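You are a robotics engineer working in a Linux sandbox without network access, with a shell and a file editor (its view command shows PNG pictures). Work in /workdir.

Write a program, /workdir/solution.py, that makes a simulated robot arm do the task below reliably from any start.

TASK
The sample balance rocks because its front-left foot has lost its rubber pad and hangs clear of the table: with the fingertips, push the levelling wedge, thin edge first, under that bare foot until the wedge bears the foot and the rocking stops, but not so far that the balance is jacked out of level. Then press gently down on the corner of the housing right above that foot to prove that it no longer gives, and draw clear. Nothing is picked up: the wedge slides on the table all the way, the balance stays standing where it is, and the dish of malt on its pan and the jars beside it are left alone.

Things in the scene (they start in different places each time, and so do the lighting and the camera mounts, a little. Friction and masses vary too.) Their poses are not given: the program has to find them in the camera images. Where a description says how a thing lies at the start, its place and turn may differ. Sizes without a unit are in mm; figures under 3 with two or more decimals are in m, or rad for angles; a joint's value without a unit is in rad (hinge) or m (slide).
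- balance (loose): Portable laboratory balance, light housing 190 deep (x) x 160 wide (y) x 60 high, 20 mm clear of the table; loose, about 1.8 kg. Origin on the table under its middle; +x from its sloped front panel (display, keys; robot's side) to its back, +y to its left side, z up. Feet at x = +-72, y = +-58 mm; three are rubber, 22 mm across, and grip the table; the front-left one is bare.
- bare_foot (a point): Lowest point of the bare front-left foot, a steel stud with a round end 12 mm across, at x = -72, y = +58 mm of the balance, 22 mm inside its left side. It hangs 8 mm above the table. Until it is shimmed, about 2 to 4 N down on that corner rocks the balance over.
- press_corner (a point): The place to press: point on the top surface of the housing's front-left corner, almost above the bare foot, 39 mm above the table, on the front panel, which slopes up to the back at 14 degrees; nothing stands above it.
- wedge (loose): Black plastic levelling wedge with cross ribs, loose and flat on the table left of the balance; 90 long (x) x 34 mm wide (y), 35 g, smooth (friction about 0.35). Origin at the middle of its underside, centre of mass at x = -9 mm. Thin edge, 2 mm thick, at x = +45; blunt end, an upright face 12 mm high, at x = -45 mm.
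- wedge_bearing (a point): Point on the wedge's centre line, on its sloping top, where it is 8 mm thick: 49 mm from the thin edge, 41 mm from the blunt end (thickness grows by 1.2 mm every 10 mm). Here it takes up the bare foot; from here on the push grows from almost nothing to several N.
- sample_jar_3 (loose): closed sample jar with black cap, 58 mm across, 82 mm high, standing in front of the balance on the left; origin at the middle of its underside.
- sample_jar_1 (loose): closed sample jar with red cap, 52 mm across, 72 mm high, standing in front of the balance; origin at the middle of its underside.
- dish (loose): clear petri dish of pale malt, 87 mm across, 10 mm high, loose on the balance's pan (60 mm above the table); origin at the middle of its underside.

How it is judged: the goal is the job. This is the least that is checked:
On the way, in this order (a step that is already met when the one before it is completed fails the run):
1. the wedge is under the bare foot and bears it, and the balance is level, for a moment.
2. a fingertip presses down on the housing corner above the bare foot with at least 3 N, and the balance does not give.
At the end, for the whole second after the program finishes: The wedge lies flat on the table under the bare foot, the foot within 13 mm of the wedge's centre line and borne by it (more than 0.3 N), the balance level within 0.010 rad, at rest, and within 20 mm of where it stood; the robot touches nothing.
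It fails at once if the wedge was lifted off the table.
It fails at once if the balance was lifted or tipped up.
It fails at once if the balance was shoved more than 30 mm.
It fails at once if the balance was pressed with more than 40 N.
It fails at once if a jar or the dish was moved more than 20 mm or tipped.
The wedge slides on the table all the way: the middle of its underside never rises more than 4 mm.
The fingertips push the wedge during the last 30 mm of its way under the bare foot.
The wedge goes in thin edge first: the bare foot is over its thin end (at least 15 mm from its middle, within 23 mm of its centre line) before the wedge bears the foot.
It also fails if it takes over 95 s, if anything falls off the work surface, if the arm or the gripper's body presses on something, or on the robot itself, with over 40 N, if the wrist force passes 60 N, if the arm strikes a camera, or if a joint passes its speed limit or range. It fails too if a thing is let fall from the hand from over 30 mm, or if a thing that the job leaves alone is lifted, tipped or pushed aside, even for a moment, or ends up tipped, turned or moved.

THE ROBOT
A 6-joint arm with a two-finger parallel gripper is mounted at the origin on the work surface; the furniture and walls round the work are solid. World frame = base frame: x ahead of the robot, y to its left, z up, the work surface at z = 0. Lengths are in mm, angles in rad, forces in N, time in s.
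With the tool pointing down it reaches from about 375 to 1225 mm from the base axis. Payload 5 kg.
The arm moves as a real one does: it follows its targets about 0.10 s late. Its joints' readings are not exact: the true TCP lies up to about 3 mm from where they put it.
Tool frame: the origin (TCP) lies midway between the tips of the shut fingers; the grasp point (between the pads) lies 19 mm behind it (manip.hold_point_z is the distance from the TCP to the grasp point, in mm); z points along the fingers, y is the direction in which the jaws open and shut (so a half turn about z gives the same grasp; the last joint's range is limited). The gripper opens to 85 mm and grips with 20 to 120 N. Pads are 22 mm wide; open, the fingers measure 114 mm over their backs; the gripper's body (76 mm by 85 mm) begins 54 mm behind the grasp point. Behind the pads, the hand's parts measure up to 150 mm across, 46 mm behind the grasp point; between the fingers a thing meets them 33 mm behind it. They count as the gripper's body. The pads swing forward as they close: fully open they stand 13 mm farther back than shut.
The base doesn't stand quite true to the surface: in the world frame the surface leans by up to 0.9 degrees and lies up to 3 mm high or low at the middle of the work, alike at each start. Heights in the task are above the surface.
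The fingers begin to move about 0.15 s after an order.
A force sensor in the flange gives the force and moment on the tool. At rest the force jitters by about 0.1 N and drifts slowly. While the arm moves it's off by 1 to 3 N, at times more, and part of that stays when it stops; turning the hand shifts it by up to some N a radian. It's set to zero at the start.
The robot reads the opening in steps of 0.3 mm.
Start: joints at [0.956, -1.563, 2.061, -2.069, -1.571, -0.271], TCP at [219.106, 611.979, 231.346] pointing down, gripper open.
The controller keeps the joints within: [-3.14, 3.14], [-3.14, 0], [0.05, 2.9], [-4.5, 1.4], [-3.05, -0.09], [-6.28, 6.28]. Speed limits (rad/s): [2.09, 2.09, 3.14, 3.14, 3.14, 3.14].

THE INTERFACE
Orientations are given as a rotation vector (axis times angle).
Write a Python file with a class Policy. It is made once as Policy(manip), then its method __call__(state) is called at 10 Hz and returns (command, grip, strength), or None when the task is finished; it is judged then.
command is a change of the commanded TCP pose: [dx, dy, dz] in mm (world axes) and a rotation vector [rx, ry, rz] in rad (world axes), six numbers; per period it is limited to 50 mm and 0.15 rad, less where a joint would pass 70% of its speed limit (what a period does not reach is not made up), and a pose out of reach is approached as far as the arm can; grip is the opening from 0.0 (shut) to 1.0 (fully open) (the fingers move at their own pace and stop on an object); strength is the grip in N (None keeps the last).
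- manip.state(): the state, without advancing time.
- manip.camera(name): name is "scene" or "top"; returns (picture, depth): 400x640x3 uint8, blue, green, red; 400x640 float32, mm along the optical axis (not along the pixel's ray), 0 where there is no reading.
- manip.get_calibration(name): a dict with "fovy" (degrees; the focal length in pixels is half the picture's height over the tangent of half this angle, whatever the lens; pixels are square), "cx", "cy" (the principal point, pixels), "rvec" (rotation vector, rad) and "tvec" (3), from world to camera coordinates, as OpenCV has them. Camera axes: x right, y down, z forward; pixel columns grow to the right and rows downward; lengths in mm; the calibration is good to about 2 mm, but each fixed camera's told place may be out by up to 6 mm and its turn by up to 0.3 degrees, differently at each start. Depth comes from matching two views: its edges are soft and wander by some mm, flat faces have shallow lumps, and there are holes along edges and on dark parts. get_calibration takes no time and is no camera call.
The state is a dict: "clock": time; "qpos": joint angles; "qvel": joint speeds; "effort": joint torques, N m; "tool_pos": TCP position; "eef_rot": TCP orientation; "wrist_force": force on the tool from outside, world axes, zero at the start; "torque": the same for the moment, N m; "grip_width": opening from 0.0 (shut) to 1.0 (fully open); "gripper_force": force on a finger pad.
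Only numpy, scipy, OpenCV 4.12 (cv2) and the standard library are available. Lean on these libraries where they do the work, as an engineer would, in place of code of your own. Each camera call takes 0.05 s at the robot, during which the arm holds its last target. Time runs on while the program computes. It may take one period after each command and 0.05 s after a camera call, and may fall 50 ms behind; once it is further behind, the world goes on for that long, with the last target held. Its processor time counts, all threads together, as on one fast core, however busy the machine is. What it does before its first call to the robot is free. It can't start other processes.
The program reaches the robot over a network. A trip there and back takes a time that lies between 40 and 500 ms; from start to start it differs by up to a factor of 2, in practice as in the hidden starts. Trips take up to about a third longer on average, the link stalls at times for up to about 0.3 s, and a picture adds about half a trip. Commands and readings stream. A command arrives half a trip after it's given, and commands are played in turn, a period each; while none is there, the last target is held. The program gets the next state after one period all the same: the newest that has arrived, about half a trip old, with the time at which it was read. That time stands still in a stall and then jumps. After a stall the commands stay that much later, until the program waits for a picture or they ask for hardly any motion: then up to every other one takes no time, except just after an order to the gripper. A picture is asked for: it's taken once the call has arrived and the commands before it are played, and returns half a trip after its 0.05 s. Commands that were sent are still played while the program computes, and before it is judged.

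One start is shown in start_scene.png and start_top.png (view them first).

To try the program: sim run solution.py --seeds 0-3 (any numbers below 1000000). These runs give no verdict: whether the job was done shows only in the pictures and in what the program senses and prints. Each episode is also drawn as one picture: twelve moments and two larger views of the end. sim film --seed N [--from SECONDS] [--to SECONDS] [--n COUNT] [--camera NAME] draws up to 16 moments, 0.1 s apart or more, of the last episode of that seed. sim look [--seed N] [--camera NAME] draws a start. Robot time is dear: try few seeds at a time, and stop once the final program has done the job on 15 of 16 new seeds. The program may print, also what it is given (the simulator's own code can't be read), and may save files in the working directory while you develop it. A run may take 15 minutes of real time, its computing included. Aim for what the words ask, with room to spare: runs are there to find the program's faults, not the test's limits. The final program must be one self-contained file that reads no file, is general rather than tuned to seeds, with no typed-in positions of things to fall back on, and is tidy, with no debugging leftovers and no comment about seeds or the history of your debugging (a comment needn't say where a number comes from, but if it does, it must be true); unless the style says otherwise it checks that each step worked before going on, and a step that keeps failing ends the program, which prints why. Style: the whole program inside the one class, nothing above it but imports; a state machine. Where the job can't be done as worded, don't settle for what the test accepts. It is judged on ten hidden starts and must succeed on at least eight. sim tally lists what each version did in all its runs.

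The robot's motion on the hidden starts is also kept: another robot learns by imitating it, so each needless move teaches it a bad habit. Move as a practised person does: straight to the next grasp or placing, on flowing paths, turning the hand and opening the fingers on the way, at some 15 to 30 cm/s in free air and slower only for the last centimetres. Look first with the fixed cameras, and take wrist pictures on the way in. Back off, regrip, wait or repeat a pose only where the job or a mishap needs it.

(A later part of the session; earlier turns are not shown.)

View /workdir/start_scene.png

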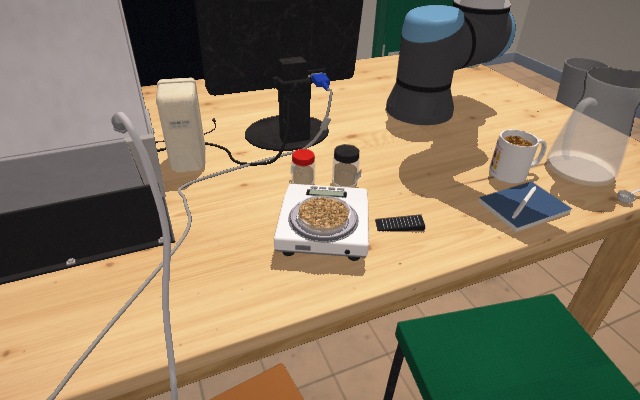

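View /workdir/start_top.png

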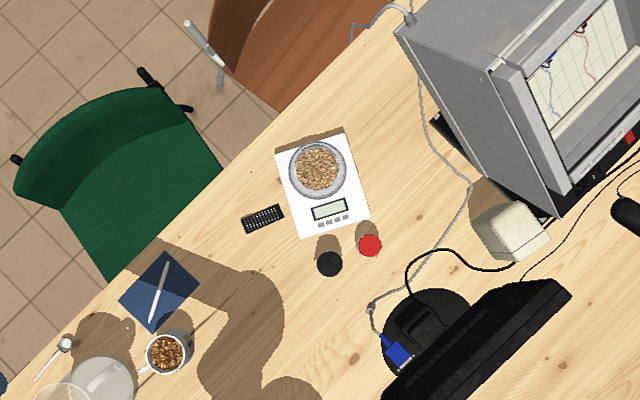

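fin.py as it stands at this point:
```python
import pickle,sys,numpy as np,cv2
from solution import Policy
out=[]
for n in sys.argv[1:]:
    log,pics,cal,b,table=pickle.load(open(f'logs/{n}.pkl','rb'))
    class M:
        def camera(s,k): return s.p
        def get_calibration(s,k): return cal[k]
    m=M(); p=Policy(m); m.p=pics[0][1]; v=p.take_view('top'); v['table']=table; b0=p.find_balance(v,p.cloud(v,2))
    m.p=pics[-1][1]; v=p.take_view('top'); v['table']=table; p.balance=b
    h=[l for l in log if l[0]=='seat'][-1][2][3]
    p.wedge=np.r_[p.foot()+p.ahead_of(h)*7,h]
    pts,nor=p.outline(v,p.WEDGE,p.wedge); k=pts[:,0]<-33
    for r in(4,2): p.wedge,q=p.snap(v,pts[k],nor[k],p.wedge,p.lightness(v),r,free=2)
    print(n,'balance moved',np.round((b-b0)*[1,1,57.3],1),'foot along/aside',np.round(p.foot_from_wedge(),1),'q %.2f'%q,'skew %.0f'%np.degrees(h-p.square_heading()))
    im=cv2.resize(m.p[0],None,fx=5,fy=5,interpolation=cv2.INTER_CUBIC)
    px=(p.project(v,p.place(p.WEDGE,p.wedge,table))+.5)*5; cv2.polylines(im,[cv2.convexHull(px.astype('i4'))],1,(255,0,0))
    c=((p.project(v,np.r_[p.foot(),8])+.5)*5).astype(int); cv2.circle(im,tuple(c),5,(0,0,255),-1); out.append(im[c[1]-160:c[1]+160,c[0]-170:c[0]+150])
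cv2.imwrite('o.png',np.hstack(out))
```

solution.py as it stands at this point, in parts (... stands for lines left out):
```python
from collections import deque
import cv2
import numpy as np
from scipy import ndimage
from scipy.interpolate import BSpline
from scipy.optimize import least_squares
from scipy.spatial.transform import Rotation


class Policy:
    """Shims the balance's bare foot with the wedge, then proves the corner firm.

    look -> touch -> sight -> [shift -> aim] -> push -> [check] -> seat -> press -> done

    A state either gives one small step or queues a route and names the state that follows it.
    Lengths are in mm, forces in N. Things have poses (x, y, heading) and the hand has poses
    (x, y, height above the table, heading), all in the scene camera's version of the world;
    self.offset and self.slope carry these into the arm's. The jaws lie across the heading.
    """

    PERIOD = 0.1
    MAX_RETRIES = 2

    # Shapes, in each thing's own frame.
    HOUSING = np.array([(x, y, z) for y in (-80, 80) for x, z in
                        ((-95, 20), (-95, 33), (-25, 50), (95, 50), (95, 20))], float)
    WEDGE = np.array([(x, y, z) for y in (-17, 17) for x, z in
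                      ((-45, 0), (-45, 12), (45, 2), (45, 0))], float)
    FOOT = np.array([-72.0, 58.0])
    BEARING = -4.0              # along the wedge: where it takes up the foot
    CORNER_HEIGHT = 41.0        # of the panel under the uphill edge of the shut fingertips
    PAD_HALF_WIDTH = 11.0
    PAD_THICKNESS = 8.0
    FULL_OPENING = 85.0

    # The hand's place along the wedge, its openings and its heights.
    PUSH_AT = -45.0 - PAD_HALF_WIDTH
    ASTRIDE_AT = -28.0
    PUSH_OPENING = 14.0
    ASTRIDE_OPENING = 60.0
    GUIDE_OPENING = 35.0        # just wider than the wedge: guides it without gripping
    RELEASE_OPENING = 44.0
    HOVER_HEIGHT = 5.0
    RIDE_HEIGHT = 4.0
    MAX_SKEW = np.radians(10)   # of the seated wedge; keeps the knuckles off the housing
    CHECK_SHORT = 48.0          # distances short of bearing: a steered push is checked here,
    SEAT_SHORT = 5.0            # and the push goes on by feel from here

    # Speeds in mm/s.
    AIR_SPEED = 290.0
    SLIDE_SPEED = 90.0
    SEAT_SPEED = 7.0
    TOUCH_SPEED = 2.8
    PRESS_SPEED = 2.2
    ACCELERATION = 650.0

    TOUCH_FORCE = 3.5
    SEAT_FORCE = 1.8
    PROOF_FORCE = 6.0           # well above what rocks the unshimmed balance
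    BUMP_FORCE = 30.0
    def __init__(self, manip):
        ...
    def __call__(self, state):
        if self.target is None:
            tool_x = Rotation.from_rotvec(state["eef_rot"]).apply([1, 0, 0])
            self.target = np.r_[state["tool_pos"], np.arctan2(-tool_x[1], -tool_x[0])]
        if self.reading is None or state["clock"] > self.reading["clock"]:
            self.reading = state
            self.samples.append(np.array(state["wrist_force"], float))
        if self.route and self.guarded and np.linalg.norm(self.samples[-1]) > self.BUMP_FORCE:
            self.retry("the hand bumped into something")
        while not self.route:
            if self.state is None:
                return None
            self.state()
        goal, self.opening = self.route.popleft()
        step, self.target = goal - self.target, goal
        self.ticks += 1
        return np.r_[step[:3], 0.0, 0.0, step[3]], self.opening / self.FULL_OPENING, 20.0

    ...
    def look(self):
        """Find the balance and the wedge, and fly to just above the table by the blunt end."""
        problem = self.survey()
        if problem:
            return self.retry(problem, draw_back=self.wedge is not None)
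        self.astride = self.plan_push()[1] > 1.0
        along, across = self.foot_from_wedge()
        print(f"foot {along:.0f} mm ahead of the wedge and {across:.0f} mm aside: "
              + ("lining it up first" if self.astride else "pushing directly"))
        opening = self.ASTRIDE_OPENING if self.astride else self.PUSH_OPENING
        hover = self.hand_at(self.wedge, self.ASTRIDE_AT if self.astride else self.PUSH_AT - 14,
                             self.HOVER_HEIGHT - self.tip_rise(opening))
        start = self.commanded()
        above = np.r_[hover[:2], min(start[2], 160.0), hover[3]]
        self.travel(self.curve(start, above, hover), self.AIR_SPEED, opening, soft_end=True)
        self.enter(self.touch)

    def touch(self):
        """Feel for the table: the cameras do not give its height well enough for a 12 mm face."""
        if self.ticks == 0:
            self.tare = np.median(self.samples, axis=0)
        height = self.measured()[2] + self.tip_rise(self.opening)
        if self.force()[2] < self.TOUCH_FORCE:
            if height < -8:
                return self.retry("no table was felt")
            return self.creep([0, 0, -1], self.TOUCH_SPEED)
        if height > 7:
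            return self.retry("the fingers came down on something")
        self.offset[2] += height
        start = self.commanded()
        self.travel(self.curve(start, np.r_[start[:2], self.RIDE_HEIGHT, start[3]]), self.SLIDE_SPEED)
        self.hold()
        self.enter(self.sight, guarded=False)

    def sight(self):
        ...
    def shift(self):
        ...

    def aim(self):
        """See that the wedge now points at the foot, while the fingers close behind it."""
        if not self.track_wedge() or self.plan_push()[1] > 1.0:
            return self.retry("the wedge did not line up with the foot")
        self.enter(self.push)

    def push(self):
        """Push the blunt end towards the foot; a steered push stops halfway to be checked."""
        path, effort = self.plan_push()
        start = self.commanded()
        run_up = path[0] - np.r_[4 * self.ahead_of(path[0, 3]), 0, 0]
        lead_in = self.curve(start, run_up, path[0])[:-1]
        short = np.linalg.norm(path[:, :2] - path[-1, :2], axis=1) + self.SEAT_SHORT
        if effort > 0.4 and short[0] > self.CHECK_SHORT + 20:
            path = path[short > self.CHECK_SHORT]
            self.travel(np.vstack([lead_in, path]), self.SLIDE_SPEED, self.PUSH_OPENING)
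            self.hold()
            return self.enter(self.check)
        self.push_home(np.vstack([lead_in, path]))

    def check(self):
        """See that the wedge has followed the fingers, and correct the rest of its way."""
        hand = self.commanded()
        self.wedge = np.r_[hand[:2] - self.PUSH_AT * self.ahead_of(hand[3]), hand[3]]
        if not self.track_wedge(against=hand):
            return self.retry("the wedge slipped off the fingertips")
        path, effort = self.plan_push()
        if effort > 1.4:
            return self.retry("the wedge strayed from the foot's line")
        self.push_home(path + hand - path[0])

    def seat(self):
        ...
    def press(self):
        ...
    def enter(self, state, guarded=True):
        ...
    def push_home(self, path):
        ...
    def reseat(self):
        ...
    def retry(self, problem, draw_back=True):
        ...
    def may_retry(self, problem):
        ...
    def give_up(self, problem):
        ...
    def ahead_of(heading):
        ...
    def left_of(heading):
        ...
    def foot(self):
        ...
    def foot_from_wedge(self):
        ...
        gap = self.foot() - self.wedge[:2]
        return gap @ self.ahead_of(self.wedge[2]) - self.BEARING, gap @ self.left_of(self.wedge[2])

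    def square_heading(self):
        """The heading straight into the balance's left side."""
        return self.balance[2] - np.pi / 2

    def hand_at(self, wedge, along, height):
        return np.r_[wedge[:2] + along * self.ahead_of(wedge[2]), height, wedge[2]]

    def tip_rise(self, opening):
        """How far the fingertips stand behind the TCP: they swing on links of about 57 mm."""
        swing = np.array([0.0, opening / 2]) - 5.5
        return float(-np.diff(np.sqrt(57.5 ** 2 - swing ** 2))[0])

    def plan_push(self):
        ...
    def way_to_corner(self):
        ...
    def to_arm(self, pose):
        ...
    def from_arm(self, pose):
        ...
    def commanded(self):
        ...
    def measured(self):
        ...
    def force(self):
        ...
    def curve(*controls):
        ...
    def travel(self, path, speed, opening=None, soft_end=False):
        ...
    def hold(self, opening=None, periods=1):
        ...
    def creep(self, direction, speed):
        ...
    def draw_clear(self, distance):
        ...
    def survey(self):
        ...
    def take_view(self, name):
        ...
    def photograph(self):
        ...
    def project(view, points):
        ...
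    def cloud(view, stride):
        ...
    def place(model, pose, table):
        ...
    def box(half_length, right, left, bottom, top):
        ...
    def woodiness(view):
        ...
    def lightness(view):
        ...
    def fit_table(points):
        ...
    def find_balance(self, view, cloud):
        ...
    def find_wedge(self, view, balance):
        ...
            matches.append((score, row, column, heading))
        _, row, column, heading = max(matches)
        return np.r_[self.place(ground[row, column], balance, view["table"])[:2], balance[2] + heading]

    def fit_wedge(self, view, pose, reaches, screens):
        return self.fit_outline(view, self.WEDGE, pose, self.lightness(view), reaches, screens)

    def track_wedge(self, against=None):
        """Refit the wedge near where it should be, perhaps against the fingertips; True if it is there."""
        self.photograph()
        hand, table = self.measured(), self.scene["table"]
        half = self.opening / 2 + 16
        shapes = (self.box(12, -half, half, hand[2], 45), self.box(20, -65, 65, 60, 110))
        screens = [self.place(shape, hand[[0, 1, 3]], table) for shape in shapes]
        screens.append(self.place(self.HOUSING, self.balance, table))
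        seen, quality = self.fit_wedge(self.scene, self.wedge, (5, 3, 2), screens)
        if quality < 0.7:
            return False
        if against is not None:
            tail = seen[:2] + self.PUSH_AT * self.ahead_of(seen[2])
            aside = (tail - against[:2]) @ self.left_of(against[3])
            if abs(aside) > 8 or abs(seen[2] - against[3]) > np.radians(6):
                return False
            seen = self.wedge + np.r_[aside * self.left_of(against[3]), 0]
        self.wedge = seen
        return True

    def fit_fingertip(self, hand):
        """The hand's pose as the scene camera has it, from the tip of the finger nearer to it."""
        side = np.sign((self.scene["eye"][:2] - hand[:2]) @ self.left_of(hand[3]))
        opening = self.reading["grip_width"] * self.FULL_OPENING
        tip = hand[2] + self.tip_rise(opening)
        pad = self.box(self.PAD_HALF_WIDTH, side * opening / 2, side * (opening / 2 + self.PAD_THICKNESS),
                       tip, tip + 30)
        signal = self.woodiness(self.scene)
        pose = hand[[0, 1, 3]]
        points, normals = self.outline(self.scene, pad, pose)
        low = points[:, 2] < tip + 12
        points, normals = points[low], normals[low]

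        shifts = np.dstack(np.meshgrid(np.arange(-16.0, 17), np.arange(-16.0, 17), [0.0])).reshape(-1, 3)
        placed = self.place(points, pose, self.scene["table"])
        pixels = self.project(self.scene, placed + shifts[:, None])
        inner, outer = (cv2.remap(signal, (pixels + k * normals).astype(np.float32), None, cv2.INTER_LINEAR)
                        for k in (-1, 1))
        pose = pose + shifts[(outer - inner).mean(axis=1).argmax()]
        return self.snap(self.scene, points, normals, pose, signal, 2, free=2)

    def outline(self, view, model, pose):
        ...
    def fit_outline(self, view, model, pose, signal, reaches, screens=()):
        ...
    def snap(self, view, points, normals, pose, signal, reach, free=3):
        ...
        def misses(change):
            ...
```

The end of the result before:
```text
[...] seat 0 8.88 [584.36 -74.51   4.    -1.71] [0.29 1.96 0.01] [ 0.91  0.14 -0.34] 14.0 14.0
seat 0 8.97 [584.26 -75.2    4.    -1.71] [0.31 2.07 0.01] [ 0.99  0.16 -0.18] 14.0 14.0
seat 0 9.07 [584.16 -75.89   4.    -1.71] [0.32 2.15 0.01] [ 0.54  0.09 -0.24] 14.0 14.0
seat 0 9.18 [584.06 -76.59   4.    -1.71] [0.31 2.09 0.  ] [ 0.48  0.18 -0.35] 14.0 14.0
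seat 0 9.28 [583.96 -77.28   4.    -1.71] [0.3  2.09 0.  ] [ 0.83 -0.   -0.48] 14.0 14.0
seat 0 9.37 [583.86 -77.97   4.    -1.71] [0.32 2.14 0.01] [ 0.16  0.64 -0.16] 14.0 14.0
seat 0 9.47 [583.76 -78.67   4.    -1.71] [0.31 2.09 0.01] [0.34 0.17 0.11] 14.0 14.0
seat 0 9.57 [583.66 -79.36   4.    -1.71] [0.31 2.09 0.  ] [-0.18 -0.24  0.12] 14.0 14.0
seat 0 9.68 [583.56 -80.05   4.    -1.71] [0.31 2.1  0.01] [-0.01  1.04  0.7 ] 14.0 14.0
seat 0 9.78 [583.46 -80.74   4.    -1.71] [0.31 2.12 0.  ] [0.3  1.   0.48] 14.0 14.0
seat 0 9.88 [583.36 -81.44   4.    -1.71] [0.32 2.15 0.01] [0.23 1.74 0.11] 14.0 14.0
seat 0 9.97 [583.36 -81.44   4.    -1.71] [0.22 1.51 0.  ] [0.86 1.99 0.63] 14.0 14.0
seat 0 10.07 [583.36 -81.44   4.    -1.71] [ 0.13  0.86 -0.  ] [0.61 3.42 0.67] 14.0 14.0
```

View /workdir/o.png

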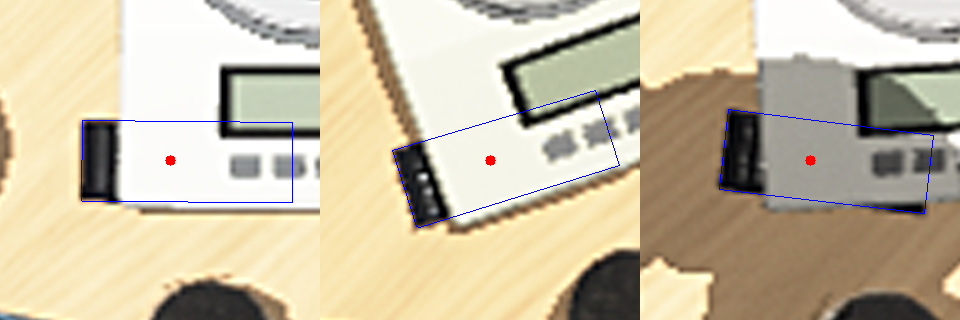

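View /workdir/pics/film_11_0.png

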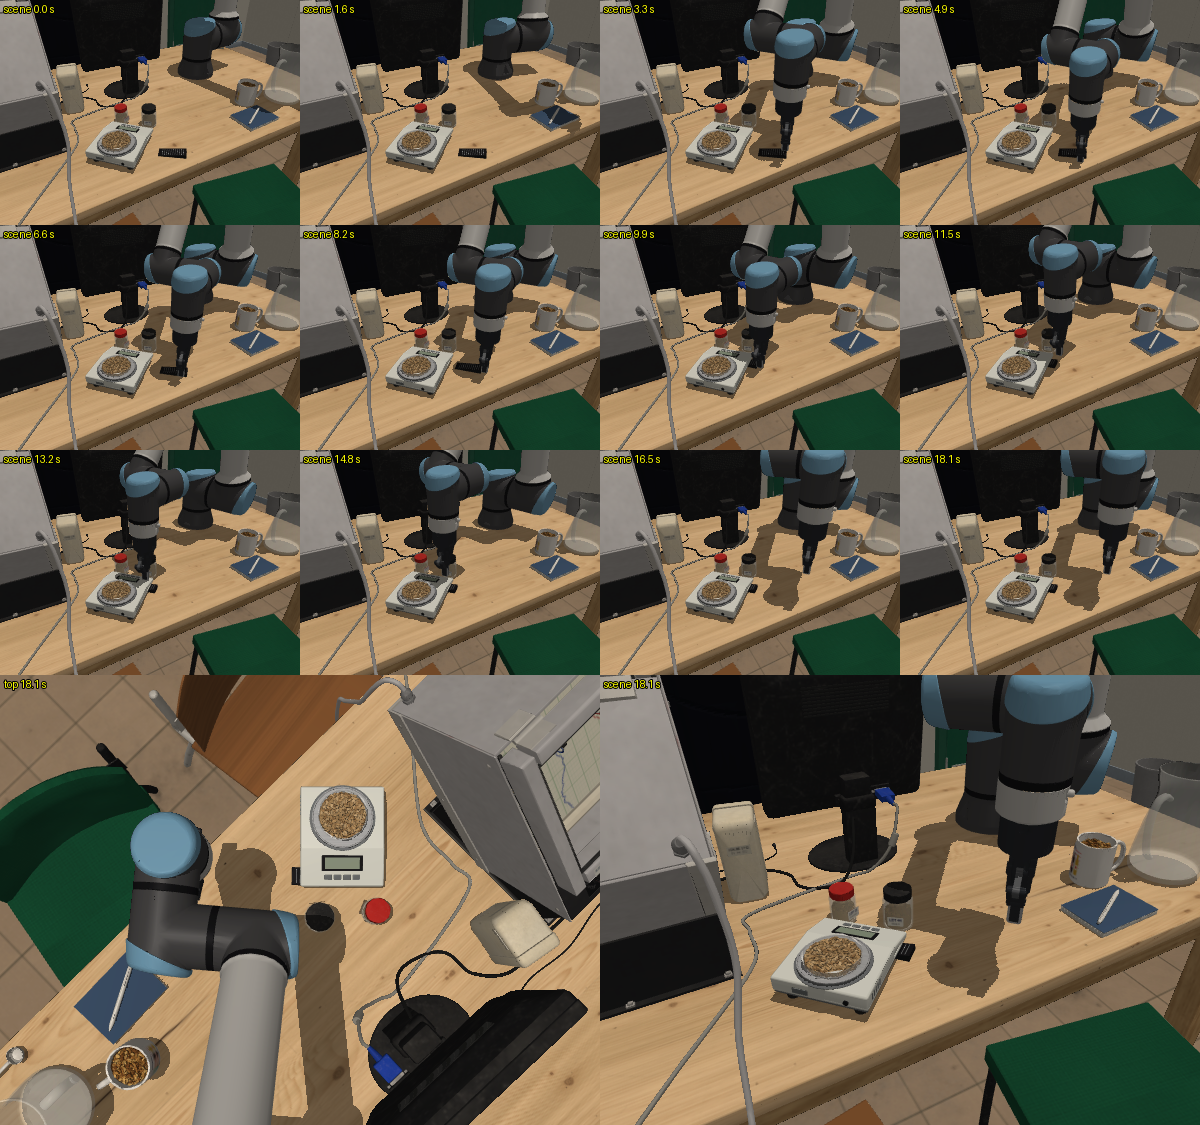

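```bash
cd /workdir; sim film --seed 2 --from 9 --to 14 --n 4 --camera top; sim run dev.py --seeds 3,4,5,15,20,23 | grep -v drawn
```

```text
picture: /workdir/pics/part_0_2.png
seed 3: ran (15.74 s, 0.15 s of it while the program computed)
  peaks (forces smoothed over 0.04 s; joint_speed as a share of its limit): {'wrist_N': 22.71, 'joint_speed': 0.28}
  printed:
    foot 101 mm ahead of the wedge and 6 mm aside: pushing directly
      log 626_-177
      tip [1.  4.4] q 1.00 level 1.25 at [542.  29.]
    wedge bears: 4.4 N, +3.3 mm from where expected
    corner is firm: 8.1 N, sank 0.3 mm, 40.9 mm above the table
      done at 12.9
seed 4: ran (16.52 s, 0.12 s of it while the program computed)
  peaks (forces smoothed over 0.04 s; joint_speed as a share of its limit): {'wrist_N': 17.49, 'joint_speed': 0.25}
  printed:
    foot 105 mm ahead of the wedge and -17 mm aside: pushing directly
      log 652_-151
      tip [4.3 2. ] q 1.00 level 1.25 at [629.  71.]
      track True [ 0.6 -0.1  0. ] [47.2 -8.4] effort 0.93
    wedge bears: 3.2 N, +4.0 mm from where expected
    corner is firm: 7.8 N, sank 0.4 mm, 41.0 mm above the table
      done at 13.7
seed 5: ran (16.18 s, 0.13 s of it while the program computed)
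  peaks (forces smoothed over 0.04 s; joint_speed as a share of its limit): {'wrist_N': 17.88, 'joint_speed': 0.24}
  printed:
    foot 98 mm ahead of the wedge and 16 mm aside: pushing directly
      log 638_-56
      tip [-0.1  2.1] q 1.00 level 1.51 at [580. 160.]
      track True [ 0. -0.  0.] [47.2  3.5] effort 0.38
    wedge bears: 4.3 N, +3.7 mm from where expected
    corner is firm: 8.0 N, sank 0.5 mm, 41.3 mm above the table
      done at 13.3
seed 15: ran (17.83 s, 0.14 s of it while the program computed)
  peaks (forces smoothed over 0.04 s; joint_speed as a share of its limit): {'wrist_N': 14.83, 'joint_speed': 0.26}
  printed:
    foot 97 mm ahead of the wedge and -28 mm aside: lining it up first
      log 578_-52
      tip [ 2.9 -0.8] q 0.83 level 0.55 at [545. 124.]
      track True [ 2.8 -0.4  2.8] [94.8 -7.2] effort 0.36
    wedge bears: 4.0 N, +3.1 mm from where expected
    corner is firm: 9.2 N, sank 0.4 mm, 41.3 mm above the table
      done at 15.0
seed 20: ran (17.13 s, 0.11 s of it while the program computed)
  peaks (forces smoothed over 0.04 s; joint_speed as a share of its limit): {'wrist_N': 24.77, 'joint_speed': 0.3}
  printed:
    foot 76 mm ahead of the wedge and -59 mm aside: lining it up first
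      log 634_-165
      tip [9.5 1.7] q 0.94 level 1.55 at [557.  -7.]
      track True [5.2 1.2 4. ] [ 84.4 -11. ] effort 0.65
      track True [1.1 0.2 0. ] [48.3 -6.4] effort 0.67
    wedge bears: 4.2 N, -2.6 mm from where expected
    corner is firm: 7.9 N, sank 0.5 mm, 41.4 mm above the table
      done at 14.3
seed 23: ran (16.67 s, 0.1 s of it while the program computed)
  peaks (forces smoothed over 0.04 s; joint_speed as a share of its limit): {'wrist_N': 23.05, 'joint_speed': 0.29}
  printed:
    foot 117 mm ahead of the wedge and -20 mm aside: pushing directly
      log 521_-58
      tip [-0.2  1.2] q 1.00 level -0.34 at [499. 172.]
      track True [ 0.5 -0.1  0. ] [48.4 -8.7] effort 0.91
    wedge bears: 3.6 N, +3.1 mm from where expected
    corner is firm: 7.9 N, sank 0.4 mm, 41.1 mm above the table
      done at 13.8
6 run
```

```bash
cd /workdir; python3 fin.py 626_-177 652_-151 638_-56 578_-52 634_-165 521_-58; cat > pv.py <<'E'
import pickle,sys,numpy as np,cv2
from solution import Policy
rows=[]
for n in sys.argv[1:]:
    log,pics,cal,b,table=pickle.load(open(f'logs/{n}.pkl','rb'))
    class M:
        def camera(s,k): return s.p
        def get_calibration(s,k): return cal[k]
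    m=M(); p=Policy(m); row=[]
    for k,im,st in pics[1:5]:
        if k!='scene': row.append(row[0]*0); continue
        m.p=im; v=p.take_view('scene'); c=p.project(v,pics[2][2]['tool_pos']+[0,-20,0]).astype(int)
        row.append(cv2.resize(im[0][c[1]-35:c[1]+25,c[0]-45:c[0]+35],None,fx=6,fy=6,interpolation=cv2.INTER_CUBIC))
    rows.append(np.hstack((row+[row[0]*0]*4)[:4]))
cv2.imwrite('o2.png',np.vstack(rows))
E
python3 pv.py 634_-165 578_-52 672_-132
```

View /workdir/o.png

View /workdir/o2.png

View /workdir/pics/part_0_2.png

```text
626_-177 balance moved [ 0.1 -0.1 -0.1] foot along/aside [-2.8 -0.3] q 1.00 skew -4
652_-151 balance moved [-0.2 -0.1  0.1] foot along/aside [-2.7  0.6] q 1.00 skew -10
638_-56 balance moved [-0.3 -0.1  0.1] foot along/aside [-3.6  0.8] q 0.95 skew -8
578_-52 balance moved [ 0.1 -0.   0. ] foot along/aside [-2.6 -0.6] q 1.00 skew -0
634_-165 balance moved [-0.  -0.2  0.1] foot along/aside [-2.5 -0.3] q 1.00 skew 2
521_-58 balance moved [-0.1 -0.1  0.1] foot along/aside [-3.3  1. ] q 1.00 skew -10
```

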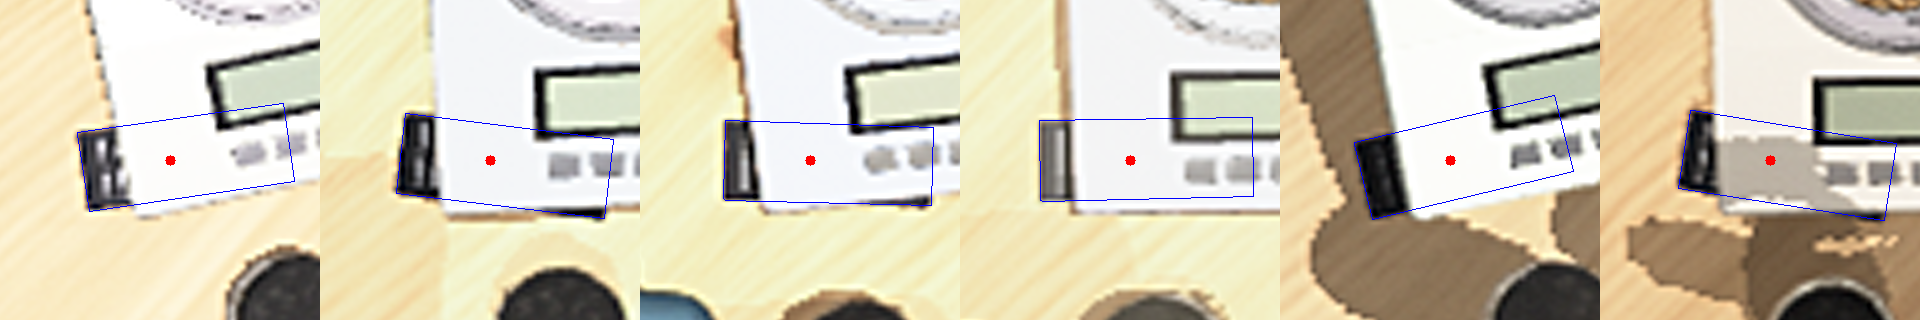

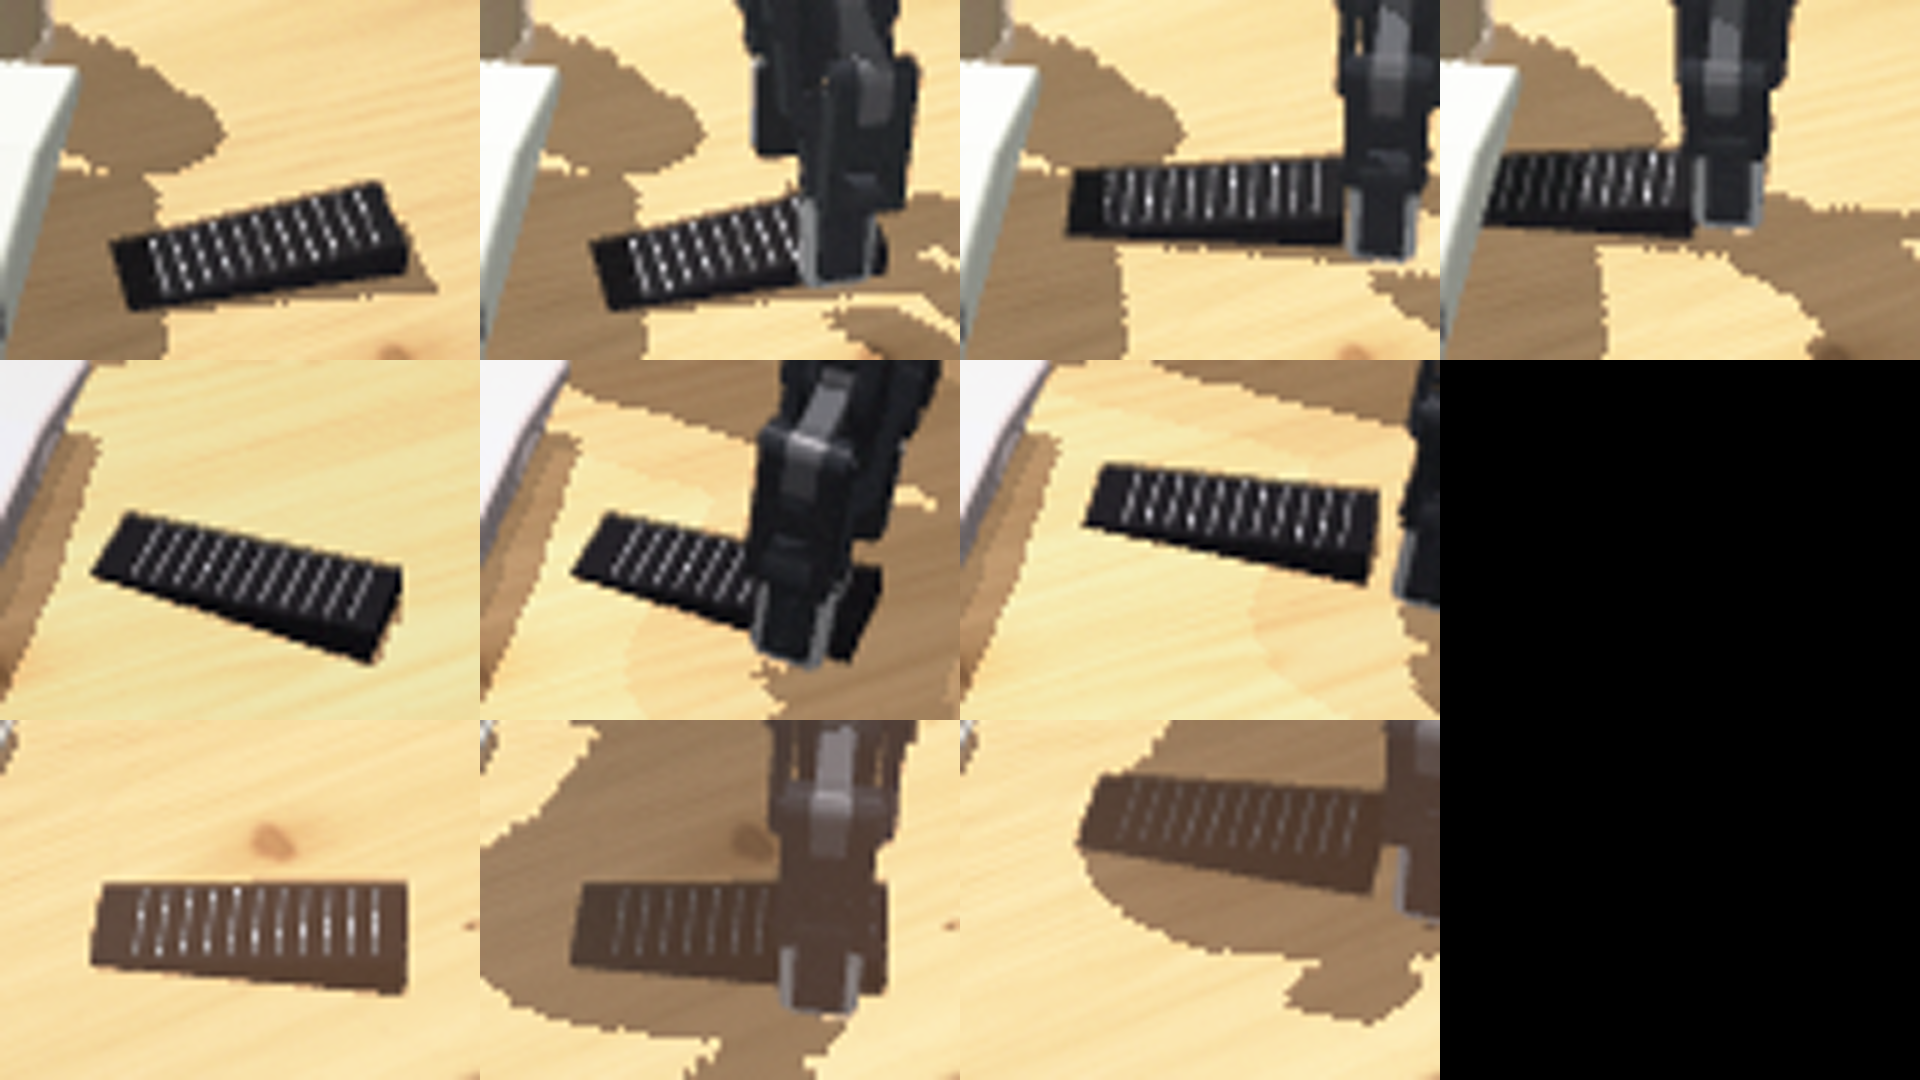

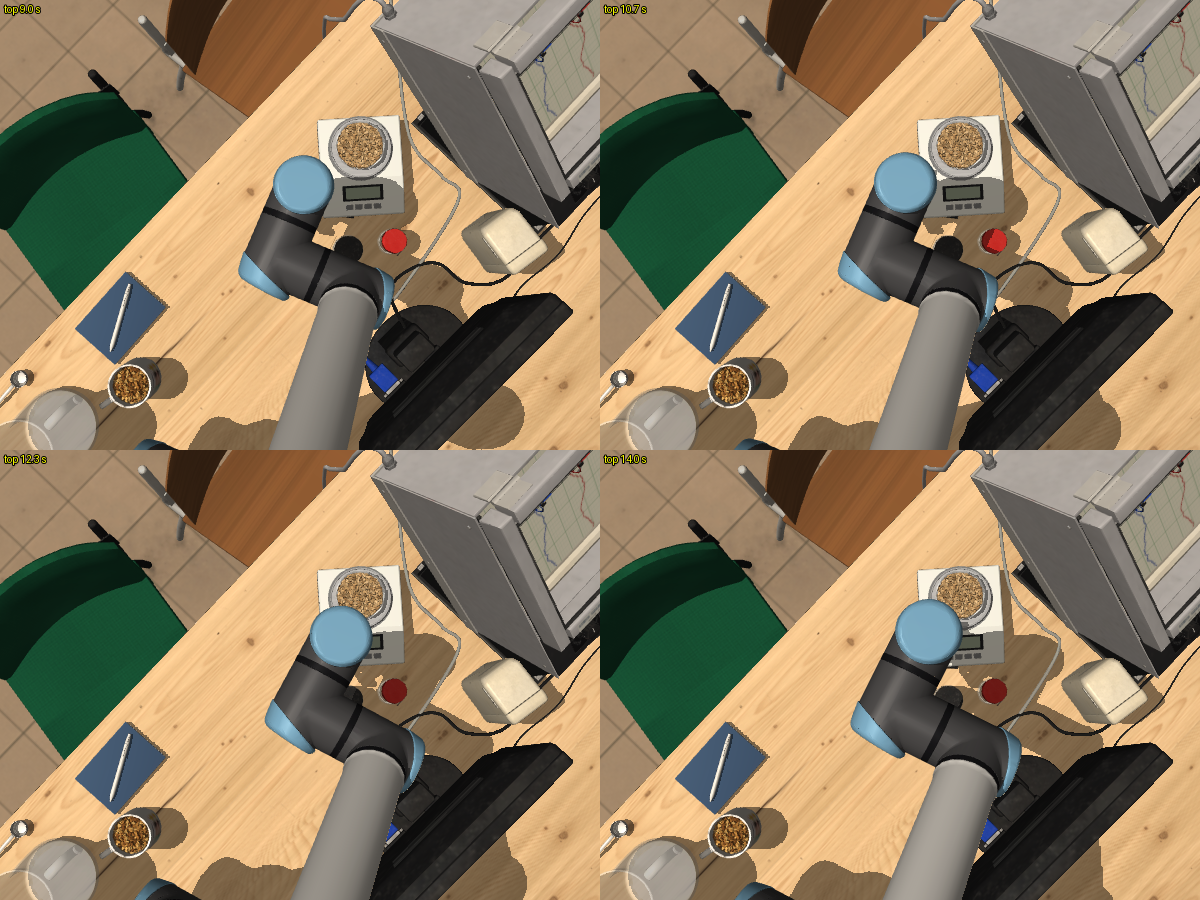

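```bash
cd /workdir; cat > clr.py <<'E'
import pickle,glob,numpy as np
from solution import Policy
d=[.1807,0,0,.17415,.11985,.11655];a=[0,-.6127,-.57155,0,0,0];al=[np.pi/2,0,0,np.pi/2,-np.pi/2,0]
def fk(q):
    T=np.diag([-1.,-1,1,1]);o=[]
    for i in range(6):
        c,s,ca,sa=np.cos(q[i]),np.sin(q[i]),np.cos(al[i]),np.sin(al[i])
        T=T@np.array([[c,-s*ca,s*sa,a[i]*c*1e3],[s,c*ca,-c*sa,a[i]*s*1e3],[0,sa,ca,d[i]*1e3],[0,0,0,1]]);o.append(T)
    return o
for f in glob.glob('logs/*.pkl'):
    log,pics,cal,b,table=pickle.load(open(f,'rb'))
    class M:
        def camera(s,k): return pics[0][1]
        def get_calibration(s,k): return cal[k]
    p=Policy(M()); v=p.take_view('top'); c=p.cloud(v,2).reshape(-1,3); c=c[(c[:,2]>130)&(c[:,2]<800)&(c[:,1]<-60)]
    st=[l[5] for l in log if l[0]=='press'][-1]; T=fk(st['qpos']); z=T[1][:3,2]
    seg=np.r_[np.linspace(T[1][:3,3]+39*z,T[2][:3,3]+39*z,40),np.linspace(T[2][:3,3]-20*z,T[3][:3,3],10)]
    D=np.linalg.norm(c[:,None]-seg,axis=2); i,j=np.unravel_index(D.argmin(),D.shape)
    print(f,(T[5][:3,3]-st['tool_pos']).round(),'axis distance %.0f'%D.min(),c[i].round(),seg[j].round())
E
python3 clr.py
python3 - <<'E'
s=open('solution.py').read()
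def rep(a,b):
    global s
    assert s.count(a)==1,a
    s=s.replace(a,b)
rep("look -> touch -> sight -> [shift -> aim] -> push -> [check] -> seat -> press -> done","look -> touch -> [shift] -> sight -> push -> [check] -> seat -> press -> done")
rep("""    ASTRIDE_AT = -28.0
""","""    BEHIND_AT = PUSH_AT - 14.0
    ASTRIDE_AT = -28.0
""")
rep("ASTRIDE_OPENING = 60.0","ASTRIDE_OPENING = 66.0")
rep("""        hover = self.hand_at(self.wedge, self.ASTRIDE_AT if self.astride else self.PUSH_AT - 14,
                             self.HOVER_HEIGHT - self.tip_rise(opening))""","""        hover = self.hand_at(self.ASTRIDE_AT if self.astride else self.BEHIND_AT,
                             self.HOVER_HEIGHT - self.tip_rise(opening))""")
rep("""    def hand_at(self, wedge, along, height):
        return np.r_[wedge[:2] + along * self.ahead_of(wedge[2]), height, wedge[2]]
""","""    def hand_at(self, along, height):
        \"\"\"The hand's pose on the wedge's centre line.\"\"\"
        return np.r_[self.wedge[:2] + along * self.ahead_of(self.wedge[2]), height, self.wedge[2]]

    def wedge_at(self, hand, along):
        \"\"\"The wedge's pose when the hand stands at this place on its centre line.\"\"\"
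        return np.r_[hand[:2] - along * self.ahead_of(hand[3]), hand[3]]
""")
a=s.index("        self.hold()\n        self.enter(self.sight, guarded=False)"); b=s.index("    def push(self):")
s=s[:a]+'''        if self.astride:
            return self.enter(self.shift, guarded=False)
        self.hold()
        self.enter(self.sight, guarded=False)

    def shift(self):
        """Slide the wedge sideways between the fingers onto the foot's line; get behind it."""
        start = self.commanded()
        square = self.square_heading()
        sideways = self.left_of((start[3] + square) / 2)
        distance = (self.foot() - start[:2]) @ self.left_of(square) / (sideways @ self.left_of(square))
        end = np.r_[start[:2] + distance * sideways, self.RIDE_HEIGHT, square]
        self.wedge = self.wedge_at(end, self.ASTRIDE_AT)
        behind = self.hand_at(self.BEHIND_AT, self.RIDE_HEIGHT)
        self.hold(self.GUIDE_OPENING, 2)
        self.travel(self.curve(start, end), self.SLIDE_SPEED, self.GUIDE_OPENING)
        self.hold(self.RELEASE_OPENING)
        self.travel(self.curve(end, behind), self.AIR_SPEED, self.RELEASE_OPENING)
        self.hold(self.PUSH_OPENING, 3)
        self.enter(self.sight)

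    def sight(self):
        """Take the camera-to-arm offset from the fingertip, and see that the wedge is fit to push."""
        self.photograph()
        if self.reading["grip_width"] * self.FULL_OPENING > self.PUSH_OPENING + 6:
            return self.retry("the fingers did not close behind the wedge")
        hand = self.measured()
        seen, quality = self.fit_fingertip(hand)
        error = hand[:2] - seen[:2]
        if quality < 0.6 or np.linalg.norm(error) > 16:
            return self.retry("the fingertip was not found in the picture")
        self.offset[:2] += error
        if self.astride:
            sideways = self.left_of(hand[3])
            self.wedge[:2] -= (error @ sideways) * sideways
            seen = self.track_wedge()
            if seen is None:
                return self.retry("the wedge did not come along with the fingers")
            self.wedge = seen
        if self.plan_push()[1] > self.MAX_EFFORT:
            return self.retry("the wedge did not line up with the foot")
        self.enter(self.push)

'''+s[b:]
a=s.index("        self.wedge = np.r_[hand[:2] - self.PUSH_AT"); b=s.index("        self.push_home(path + hand - path[0])")
s=s[:a]+'''        self.wedge = self.wedge_at(hand, self.PUSH_AT)
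        self.photograph()
        seen = self.track_wedge()
        if seen is None or abs(seen[2] - hand[3]) > np.radians(6):
            return self.retry("the wedge slipped off the fingertips")
        sideways = self.left_of(hand[3])
        self.wedge[:2] += ((seen - self.wedge)[:2] @ sideways) * sideways
        path, effort = self.plan_push()
        if effort > self.MAX_EFFORT:
            return self.retry("the wedge strayed from the foot's line")
'''+s[b:]
a=s.index("    def track_wedge("); b=s.index("    def fit_fingertip(")
s=s[:a]+'''    def track_wedge(self):
        """The wedge's pose in the last scene picture, or None if it is not near where it should be."""
        hand, table = self.measured(), self.scene["table"]
        half = self.opening / 2 + 16
        shapes = (self.box(12, -half, half, hand[2], 45), self.box(20, -65, 65, 60, 110))
        screens = [self.place(shape, hand[[0, 1, 3]], table) for shape in shapes]
        screens.append(self.place(self.HOUSING, self.balance, table))
        seen, quality = self.fit_wedge(self.scene, self.wedge, (5, 3, 2), screens)
        return seen if quality > 0.7 else None

'''+s[b:]
rep("""    SEAT_SHORT = 5.0            # and the push goes on by feel from here
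""","""    SEAT_SHORT = 5.0            # and the push goes on by feel from here

    # Efforts of steering (see plan_push).
    CHECKED_EFFORT = 0.6        # above this the push is checked halfway
    DIRECT_EFFORT = 1.0         # above this the wedge is lined up first
    MAX_EFFORT = 1.4            # above this a push is not begun or carried on
""")
rep("self.plan_push()[1] > 1.0\n        along, across = self.foot_from_wedge()\n","""self.plan_push()[1] > self.DIRECT_EFFORT
        along, across = self.foot_from_wedge()
        if self.astride and along < 25:
            return self.give_up("the wedge is too far in to be lined up again")
""")
rep("effort > 0.4 and","effort > self.CHECKED_EFFORT and")
rep("""        while not self.route:
""","""        if self.ticks > self.MAX_TICKS:
            self.give_up(f"no progress in the state '{self.state.__name__}'")
        while not self.route:
""")
rep("    MAX_RETRIES = 2\n","    MAX_RETRIES = 2\n    MAX_TICKS = 120             # periods that one state may spend feeling its way\n")
open('solution.py','w').write(s)
w=open('wrap.txt').read()
a=w.index("    def track_wedge"); b=w.index("    def __call__(s,st)")
w=w[:a]+"""    def track_wedge(s):
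        r=super().track_wedge(); print('  track',None if r is None else np.round((r-s.wedge)*[1,1,57.3],1)); return r
    def push(s):
        print('  push',np.round(s.foot_from_wedge(),1),'effort %.2f'%s.plan_push()[1],'gap %.1f'%((s.wedge[:2]-s.commanded()[:2])@s.ahead_of(s.wedge[2])-56),'width %.1f'%(85*s.reading['grip_width'])); super().push()
"""+w[b:]
open('wrap.txt','w').write(w)
E
cat solution.py wrap.txt > dev.py; sim run dev.py --seeds 20,9,27,10 | grep -v drawn
```

```text
logs/638_-56.pkl [  0.   0. 172.] axis distance 141 [ 299. -259.  346.] [ 385. -149.  331.]
logs/578_-52.pkl [  0.   0. 172.] axis distance 110 [ 238. -192.  348.] [ 332. -138.  331.]
logs/650_-184.pkl [  0.   0. 172.] axis distance 69 [ 330. -287.  345.] [ 377. -240.  331.]
logs/634_-165.pkl [  0.   0. 172.] axis distance 75 [ 321. -286.  352.] [ 367. -231.  331.]
logs/628_0.pkl [  0.   0. 172.] axis distance 147 [ 258. -212.  347.] [ 375. -123.  331.]
logs/626_-177.pkl [  0.   0. 172.] axis distance 49 [ 303. -266.  333.] [ 340. -235.  330.]
logs/521_-58.pkl [  0.   0. 172.] axis distance 60 [ 217. -174.  338.] [ 263. -135.  329.]
logs/652_-151.pkl [  0.   0. 172.] axis distance 102 [ 321. -289.  339.] [ 389. -213.  331.]
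logs/672_-132.pkl [  0.   0. 172.] axis distance 123 [ 324. -281.  343.] [ 419. -204.  331.]
seed 20: ran (17.98 s, 0.07 s of it while the program computed)
  peaks (forces smoothed over 0.04 s; joint_speed as a share of its limit): {'wrist_N': 28.54, 'joint_speed': 0.3}
  printed:
    foot 76 mm ahead of the wedge and -59 mm aside: lining it up first
      log 634_-165
      tip [3.8 5.1] q 1.00 level 1.57 at [529.  27.]
      track [ 0.3 -2.7  3.2]
      push [83.8  0.4] effort 0.03 gap 12.2 width 14.3
    wedge bears: 3.8 N, +1.7 mm from where expected
    corner is firm: 8.8 N, sank 0.4 mm, 40.0 mm above the table
      done at 15.2
seed 9: ran (18.54 s, 0.09 s of it while the program computed)
  peaks (forces smoothed over 0.04 s; joint_speed as a share of its limit): {'wrist_N': 19.82, 'joint_speed': 0.3}
  printed:
    foot 95 mm ahead of the wedge and -74 mm aside: lining it up first
      log 674_-170
      tip [-4.1 -1.8] q 1.00 level 1.46 at [549.  32.]
      track [-0.8  0.1  3.1]
      push [105.5  -9.3] effort 0.40 gap 14.2 width 14.0
    wedge bears: 4.0 N, +3.0 mm from where expected
    corner is firm: 8.4 N, sank 0.4 mm, 40.3 mm above the table
      done at 15.7
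seed 27: ran (18.59 s, 0.08 s of it while the program computed)
  peaks (forces smoothed over 0.04 s; joint_speed as a share of its limit): {'wrist_N': 22.35, 'joint_speed': 0.25}
  printed:
    foot 119 mm ahead of the wedge and -31 mm aside: lining it up first
      log 607_-64
      tip [-5.4 -0.9] q 1.00 level 1.65 at [509. 162.]
      track [-0.6 -1.4  2.8]
      push [113.6 -10. ] effort 0.40 gap 15.5 width 14.3
    wedge bears: 4.4 N, +2.3 mm from where expected
    corner is firm: 10.5 N, sank 0.4 mm, 39.6 mm above the table
      done at 15.8
seed 10: ran (18.7 s, 0.09 s of it while the program computed)
  peaks (forces smoothed over 0.04 s; joint_speed as a share of its limit): {'wrist_N': 22.3, 'joint_speed': 0.26}
  printed:
    foot 80 mm ahead of the wedge and -55 mm aside: lining it up first
      log 612_-54
      tip [-4.3 -2.3] q 1.00 level 1.10 at [529. 151.]
      track [-0.7  0.5  2.8]
      push [87.  -7.8] effort 0.44 gap 15.5 width 14.0
    wedge bears: 4.0 N, +4.4 mm from where expected
    corner is firm: 8.0 N, sank 0.5 mm, 40.0 mm above the table
      done at 15.8
4 run
```

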